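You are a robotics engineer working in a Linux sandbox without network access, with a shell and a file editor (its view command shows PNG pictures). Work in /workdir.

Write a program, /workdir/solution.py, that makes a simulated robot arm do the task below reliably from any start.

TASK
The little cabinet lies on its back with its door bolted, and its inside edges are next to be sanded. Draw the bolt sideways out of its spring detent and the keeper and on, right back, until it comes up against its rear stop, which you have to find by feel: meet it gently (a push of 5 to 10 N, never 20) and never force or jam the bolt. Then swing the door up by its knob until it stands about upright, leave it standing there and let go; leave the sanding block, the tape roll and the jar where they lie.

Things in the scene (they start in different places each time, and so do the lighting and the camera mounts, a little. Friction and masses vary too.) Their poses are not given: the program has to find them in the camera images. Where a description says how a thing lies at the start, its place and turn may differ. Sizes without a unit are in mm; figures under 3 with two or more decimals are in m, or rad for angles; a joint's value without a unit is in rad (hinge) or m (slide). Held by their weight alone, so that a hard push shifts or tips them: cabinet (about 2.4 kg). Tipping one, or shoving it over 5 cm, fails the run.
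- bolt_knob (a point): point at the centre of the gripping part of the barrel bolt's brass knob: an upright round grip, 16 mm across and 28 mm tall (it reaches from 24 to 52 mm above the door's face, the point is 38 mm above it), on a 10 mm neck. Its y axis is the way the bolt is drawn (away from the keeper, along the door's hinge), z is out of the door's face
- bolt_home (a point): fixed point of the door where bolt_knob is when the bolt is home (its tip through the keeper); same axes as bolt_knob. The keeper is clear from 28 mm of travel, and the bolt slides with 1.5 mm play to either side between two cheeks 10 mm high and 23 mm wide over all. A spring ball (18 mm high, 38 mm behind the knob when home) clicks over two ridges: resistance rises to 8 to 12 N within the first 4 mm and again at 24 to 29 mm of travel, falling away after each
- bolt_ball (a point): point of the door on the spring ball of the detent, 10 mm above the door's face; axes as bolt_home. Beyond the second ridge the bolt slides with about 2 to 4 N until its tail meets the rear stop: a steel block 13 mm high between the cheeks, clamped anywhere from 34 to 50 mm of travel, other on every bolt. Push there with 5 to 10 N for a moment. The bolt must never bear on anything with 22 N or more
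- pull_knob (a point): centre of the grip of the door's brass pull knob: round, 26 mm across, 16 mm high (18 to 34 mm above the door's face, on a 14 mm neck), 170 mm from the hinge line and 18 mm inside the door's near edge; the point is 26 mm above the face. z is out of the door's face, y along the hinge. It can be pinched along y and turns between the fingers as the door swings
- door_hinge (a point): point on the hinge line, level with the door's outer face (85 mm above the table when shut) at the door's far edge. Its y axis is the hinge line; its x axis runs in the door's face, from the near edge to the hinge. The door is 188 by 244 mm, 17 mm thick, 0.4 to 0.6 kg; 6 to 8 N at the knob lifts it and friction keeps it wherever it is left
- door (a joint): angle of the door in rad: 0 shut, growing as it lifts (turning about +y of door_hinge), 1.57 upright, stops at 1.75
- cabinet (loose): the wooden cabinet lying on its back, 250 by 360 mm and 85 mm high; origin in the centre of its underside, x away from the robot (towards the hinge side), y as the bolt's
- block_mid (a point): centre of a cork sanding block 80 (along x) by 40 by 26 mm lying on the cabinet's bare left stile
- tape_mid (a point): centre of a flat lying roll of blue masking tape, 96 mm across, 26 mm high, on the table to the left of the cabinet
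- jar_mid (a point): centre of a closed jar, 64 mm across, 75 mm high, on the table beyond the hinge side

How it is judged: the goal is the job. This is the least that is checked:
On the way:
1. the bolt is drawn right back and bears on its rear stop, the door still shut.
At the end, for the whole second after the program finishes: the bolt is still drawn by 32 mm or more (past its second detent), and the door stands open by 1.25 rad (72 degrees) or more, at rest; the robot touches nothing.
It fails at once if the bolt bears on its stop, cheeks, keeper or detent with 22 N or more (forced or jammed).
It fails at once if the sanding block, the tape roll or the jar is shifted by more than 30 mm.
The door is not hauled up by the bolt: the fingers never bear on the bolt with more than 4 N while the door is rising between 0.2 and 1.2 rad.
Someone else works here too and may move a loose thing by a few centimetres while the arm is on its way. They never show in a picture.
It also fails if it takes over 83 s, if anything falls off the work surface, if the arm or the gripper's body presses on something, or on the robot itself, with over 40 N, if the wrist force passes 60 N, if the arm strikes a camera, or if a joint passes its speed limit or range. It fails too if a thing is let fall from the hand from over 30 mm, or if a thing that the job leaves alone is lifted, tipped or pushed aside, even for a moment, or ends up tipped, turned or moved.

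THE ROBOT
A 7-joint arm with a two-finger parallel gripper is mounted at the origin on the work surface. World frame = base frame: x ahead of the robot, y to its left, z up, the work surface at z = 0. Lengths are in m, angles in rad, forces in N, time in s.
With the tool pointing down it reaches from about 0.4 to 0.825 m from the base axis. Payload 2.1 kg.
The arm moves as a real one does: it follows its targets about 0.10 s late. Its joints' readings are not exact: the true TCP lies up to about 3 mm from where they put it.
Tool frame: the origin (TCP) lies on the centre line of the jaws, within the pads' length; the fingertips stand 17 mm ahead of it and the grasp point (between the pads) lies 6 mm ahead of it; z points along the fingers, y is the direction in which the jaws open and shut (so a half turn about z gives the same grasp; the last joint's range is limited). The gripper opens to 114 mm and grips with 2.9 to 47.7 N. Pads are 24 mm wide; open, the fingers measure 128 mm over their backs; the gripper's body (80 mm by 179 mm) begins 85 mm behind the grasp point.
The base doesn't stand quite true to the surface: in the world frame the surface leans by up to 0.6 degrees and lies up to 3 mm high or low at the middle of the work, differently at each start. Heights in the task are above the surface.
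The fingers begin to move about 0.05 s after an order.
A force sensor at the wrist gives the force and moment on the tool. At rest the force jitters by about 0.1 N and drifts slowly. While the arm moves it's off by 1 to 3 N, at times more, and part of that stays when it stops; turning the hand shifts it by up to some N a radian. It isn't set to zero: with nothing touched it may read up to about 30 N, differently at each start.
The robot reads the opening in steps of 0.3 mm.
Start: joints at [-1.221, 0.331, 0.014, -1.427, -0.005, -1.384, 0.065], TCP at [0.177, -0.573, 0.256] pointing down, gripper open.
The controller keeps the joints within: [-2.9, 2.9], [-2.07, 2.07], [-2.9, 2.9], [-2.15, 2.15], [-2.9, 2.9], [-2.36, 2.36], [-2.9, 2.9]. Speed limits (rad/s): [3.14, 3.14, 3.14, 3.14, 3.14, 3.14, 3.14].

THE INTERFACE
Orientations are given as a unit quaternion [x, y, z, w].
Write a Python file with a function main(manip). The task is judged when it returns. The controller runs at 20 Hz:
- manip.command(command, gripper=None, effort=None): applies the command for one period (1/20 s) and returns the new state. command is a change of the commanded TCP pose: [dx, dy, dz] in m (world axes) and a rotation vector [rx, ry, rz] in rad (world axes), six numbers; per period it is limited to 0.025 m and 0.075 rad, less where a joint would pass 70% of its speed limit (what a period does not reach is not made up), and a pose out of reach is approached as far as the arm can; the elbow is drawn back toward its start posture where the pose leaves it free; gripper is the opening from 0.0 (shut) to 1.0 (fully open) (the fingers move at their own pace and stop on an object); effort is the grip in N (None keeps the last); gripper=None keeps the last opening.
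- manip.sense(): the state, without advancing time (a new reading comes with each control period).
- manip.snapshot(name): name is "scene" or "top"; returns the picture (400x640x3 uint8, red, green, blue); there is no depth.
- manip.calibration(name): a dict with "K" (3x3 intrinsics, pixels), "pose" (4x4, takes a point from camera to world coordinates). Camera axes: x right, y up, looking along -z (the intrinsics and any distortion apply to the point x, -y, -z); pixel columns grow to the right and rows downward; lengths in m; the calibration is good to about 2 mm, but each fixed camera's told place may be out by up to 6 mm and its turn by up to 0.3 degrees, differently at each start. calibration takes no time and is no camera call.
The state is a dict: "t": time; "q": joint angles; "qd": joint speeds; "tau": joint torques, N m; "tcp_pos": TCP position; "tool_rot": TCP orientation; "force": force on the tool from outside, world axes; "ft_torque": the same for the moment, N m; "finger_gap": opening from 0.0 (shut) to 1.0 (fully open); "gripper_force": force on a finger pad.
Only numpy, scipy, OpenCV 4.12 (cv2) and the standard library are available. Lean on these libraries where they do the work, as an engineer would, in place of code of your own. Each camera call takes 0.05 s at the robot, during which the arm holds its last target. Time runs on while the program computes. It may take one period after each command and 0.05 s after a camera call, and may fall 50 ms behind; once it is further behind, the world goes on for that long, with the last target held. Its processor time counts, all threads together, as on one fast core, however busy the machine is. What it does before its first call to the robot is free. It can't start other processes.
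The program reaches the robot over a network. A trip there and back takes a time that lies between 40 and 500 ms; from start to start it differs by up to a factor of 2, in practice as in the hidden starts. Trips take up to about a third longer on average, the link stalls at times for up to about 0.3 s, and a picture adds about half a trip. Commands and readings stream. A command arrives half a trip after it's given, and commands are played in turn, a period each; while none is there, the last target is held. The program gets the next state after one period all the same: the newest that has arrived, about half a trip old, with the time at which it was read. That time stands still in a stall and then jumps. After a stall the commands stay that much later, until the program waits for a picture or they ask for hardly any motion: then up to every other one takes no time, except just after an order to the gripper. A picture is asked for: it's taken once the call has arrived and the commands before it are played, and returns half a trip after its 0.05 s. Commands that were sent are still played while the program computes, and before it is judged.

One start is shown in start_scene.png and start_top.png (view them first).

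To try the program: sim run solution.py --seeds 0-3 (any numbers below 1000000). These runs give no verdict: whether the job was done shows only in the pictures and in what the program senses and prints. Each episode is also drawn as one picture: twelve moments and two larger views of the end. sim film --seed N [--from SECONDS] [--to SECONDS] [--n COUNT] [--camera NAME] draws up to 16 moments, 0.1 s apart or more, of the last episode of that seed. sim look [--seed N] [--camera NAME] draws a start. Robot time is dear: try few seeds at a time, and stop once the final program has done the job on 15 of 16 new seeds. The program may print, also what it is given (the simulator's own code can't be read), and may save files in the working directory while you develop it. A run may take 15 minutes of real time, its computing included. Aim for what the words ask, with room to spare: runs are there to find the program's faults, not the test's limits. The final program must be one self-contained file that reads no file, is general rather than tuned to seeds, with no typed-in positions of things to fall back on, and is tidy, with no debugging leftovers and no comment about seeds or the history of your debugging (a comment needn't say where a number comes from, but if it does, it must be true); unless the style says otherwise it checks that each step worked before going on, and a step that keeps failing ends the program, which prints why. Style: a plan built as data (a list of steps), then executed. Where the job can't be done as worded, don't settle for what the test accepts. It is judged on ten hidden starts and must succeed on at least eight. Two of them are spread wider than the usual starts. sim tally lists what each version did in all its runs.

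View /workdir/start_scene.png

View /workdir/start_top.png

```bash
cd /workdir; ls -la; sim --help; sim run --help; sim look --help; sim film --help; nproc; python3 -V
```

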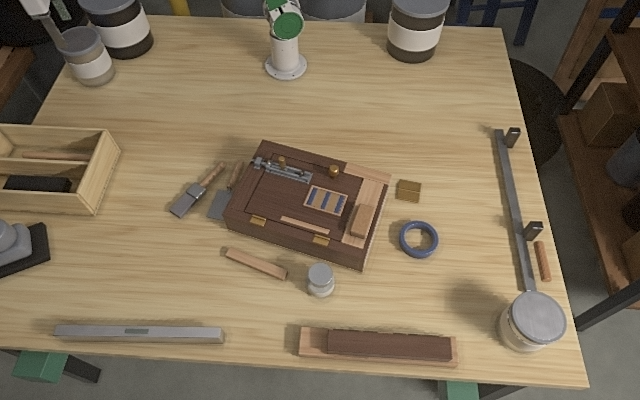

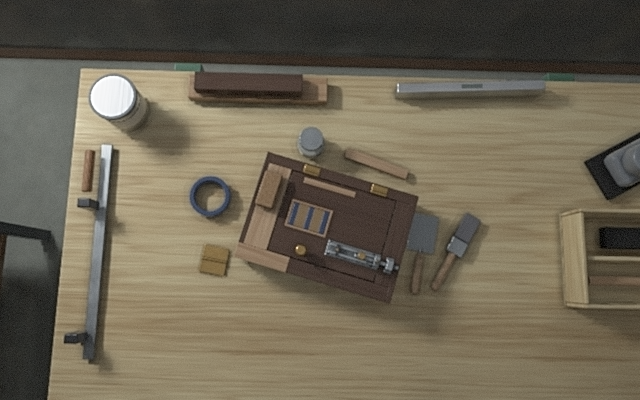

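```text
total 736
drwxr-xr-x  3 agent agent   4096 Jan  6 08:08 .
drwxr-xr-x 23 root  root    4096 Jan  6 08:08 ..
drwxr-xr-x  2 agent agent   4096 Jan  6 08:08 pics
-rw-r--r--  1 agent agent 367405 Jan  1  1970 start_scene.png
-rw-r--r--  1 agent agent 370384 Jan  1  1970 start_top.png
usage: sim [-h] {run,look,film,tally} ...

positional arguments:
  {run,look,film,tally}

options:
  -h, --help            show this help message and exit
usage: sim run [-h] [--seeds SEEDS] [--film] program

positional arguments:
  program

options:
  -h, --help     show this help message and exit
  --seeds SEEDS
  --film
usage: sim look [-h] [--seed SEED] [--camera CAMERA]

options:
  -h, --help       show this help message and exit
  --seed SEED
  --camera CAMERA
usage: sim film [-h] [--seed SEED] [--from START] [--to STOP] [--n N]
                [--camera CAMERA]

options:
  -h, --help       show this help message and exit
  --seed SEED
  --from START
  --to STOP
  --n N
  --camera CAMERA
4
Python 3.13.15
```

```bash
cd /workdir; mkdir -p data; cat > grab.py <<'E'
import numpy as np, cv2, pickle, time, os
def main(manip):
    s=manip.sense(); print(s)
    d={}
    for n in ("scene","top"):
        d[n]=[manip.snapshot(n) for _ in range(3)]; d[n+'_cal']=manip.calibration(n)
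        print(d[n+'_cal'], manip.sense()['t'])
    k=len(os.listdir('data'))
    pickle.dump(d,open(f'data/g{k}.pkl','wb'))
E
sim run grab.py --seeds 0-1; ls data pics; sim tally
```

```text
seed 0: ran (2.05 s)
  peaks (forces smoothed over 0.04 s; joint_speed as a share of its limit): {'wrist_N': 0.16, 'joint_speed': 0.0}
  printed:
    {'t': 0.0, 'q': array([-1.22107815e+00,  3.34739028e-01,  1.72606343e-02, -1.43146669e+00,
           -7.30942866e-05, -1.38363159e+00,  6.54660334e-02]), 'qd': array([-0.00127214,  0.00344389, -0.00024017, -0.00428034,  0.00277739,
            0.00218704,  0.00018545]), 'tau': array([-5.82520106e-03, -1.90803166e+01, -9.09256530e-01,  1.00515137e+01,
           -4.19294514e-01, -2.71749690e-01,  6.79600839e-02]), 'tcp_pos': array([ 0.1790901 , -0.57113842,  0.25091737]), 'tool_rot': array([ 0.80500119, -0.59325243, -0.00194212, -0.00456804]), 'force': array([  4.18001755,   7.89473377, -13.21479512]), 'ft_torque': array([ 0.26024989, -0.01501218,  0.07203756]), 'gripper_force': 0.0, 'finger_gap': 1.0000176149374669}
    {'K': array([[433.70311748,   0.        , 318.19236009],
           [  0.        , 433.70311748, 196.69109212],
           [  0.        ,   0.        ,   1.        ]]), 'pose': array([[-0.09872557, -0.86708371,  0.48828178,  1.12157669],
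           [ 0.99505006, -0.09161042,  0.03850848,  0.20417203],
           [ 0.01134162,  0.48966659,  0.87183599,  1.02400656],
           [ 0.        ,  0.        ,  0.        ,  1.        ]])} 0.3583
    {'K': array([[520.87693082,   0.        , 317.07157943],
           [  0.        , 520.87693082, 192.94532437],
           [  0.        ,   0.        ,   1.        ]]), 'pose': array([[-0.00730314,  0.98491453, -0.17288734,  0.41764941],
           [-0.9999662 , -0.00784628, -0.00245837,  0.14424352],
           [-0.0037778 ,  0.17286355,  0.98493854,  1.22453688],
           [ 0.        ,  0.        ,  0.        ,  1.        ]])} 0.7167
seed 1: ran (2.19 s)
  peaks (forces smoothed over 0.04 s; joint_speed as a share of its limit): {'wrist_N': 0.68, 'joint_speed': 0.01}
  printed:
    {'t': 0.0, 'q': array([-1.22265260e+00,  3.34741470e-01,  1.69644958e-02, -1.43146776e+00,
           -6.39633233e-04, -1.38364887e+00,  6.47940972e-02]), 'qd': array([ 0.00082562,  0.00315935,  0.0042331 , -0.00243042,  0.01655533,
           -0.00283777,  0.00097233]), 'tau': array([  0.29087002, -19.097428  ,  -0.70548596,  10.11469832,
            -0.29729889,  -0.24757299,   0.06891857]), 'tcp_pos': array([ 0.17785901, -0.57151307,  0.25094373]), 'tool_rot': array([ 0.80468289, -0.59368547, -0.00212219, -0.00430154]), 'force': array([ 1.13718254, -7.62557053, -3.41029259]), 'ft_torque': array([ 0.01847661, -0.0115655 ,  0.02040319]), 'gripper_force': 0.0, 'finger_gap': 1.0000176149374669}
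    {'K': array([[433.70311748,   0.        , 318.19236009],
           [  0.        , 433.70311748, 196.69109212],
           [  0.        ,   0.        ,   1.        ]]), 'pose': array([[-0.04027772, -0.85940073,  0.50971373,  1.13272592],
           [ 0.99917885, -0.03688758,  0.01676124,  0.186738  ],
           [ 0.00439748,  0.50997029,  0.86018078,  0.97987634],
           [ 0.        ,  0.        ,  0.        ,  1.        ]])} 0.4167
    {'K': array([[520.87693082,   0.        , 317.07157943],
           [  0.        , 520.87693082, 192.94532437],
           [  0.        ,   0.        ,   1.        ]]), 'pose': array([[-2.02234413e-02,  9.84841325e-01, -1.72274711e-01,
             4.09351306e-01],
           [-9.99792339e-01, -2.03531677e-02,  1.01350340e-03,
             1.61995477e-01],
           [-2.50819606e-03,  1.72259433e-01,  9.85048424e-01,
             1.24515967e+00],
           [ 0.00000000e+00,  0.00000000e+00,  0.00000000e+00,
             1.00000000e+00]])} 0.8667
2 run
data:
g0.pkl
g1.pkl

pics:
version 1, grab.py: 2 runs, on seeds 0-1; peak wrist force 1 N, highest fall 0 mm, largest shift of a thing to be left alone 0 mm
The program as it stands hasn't run.
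```

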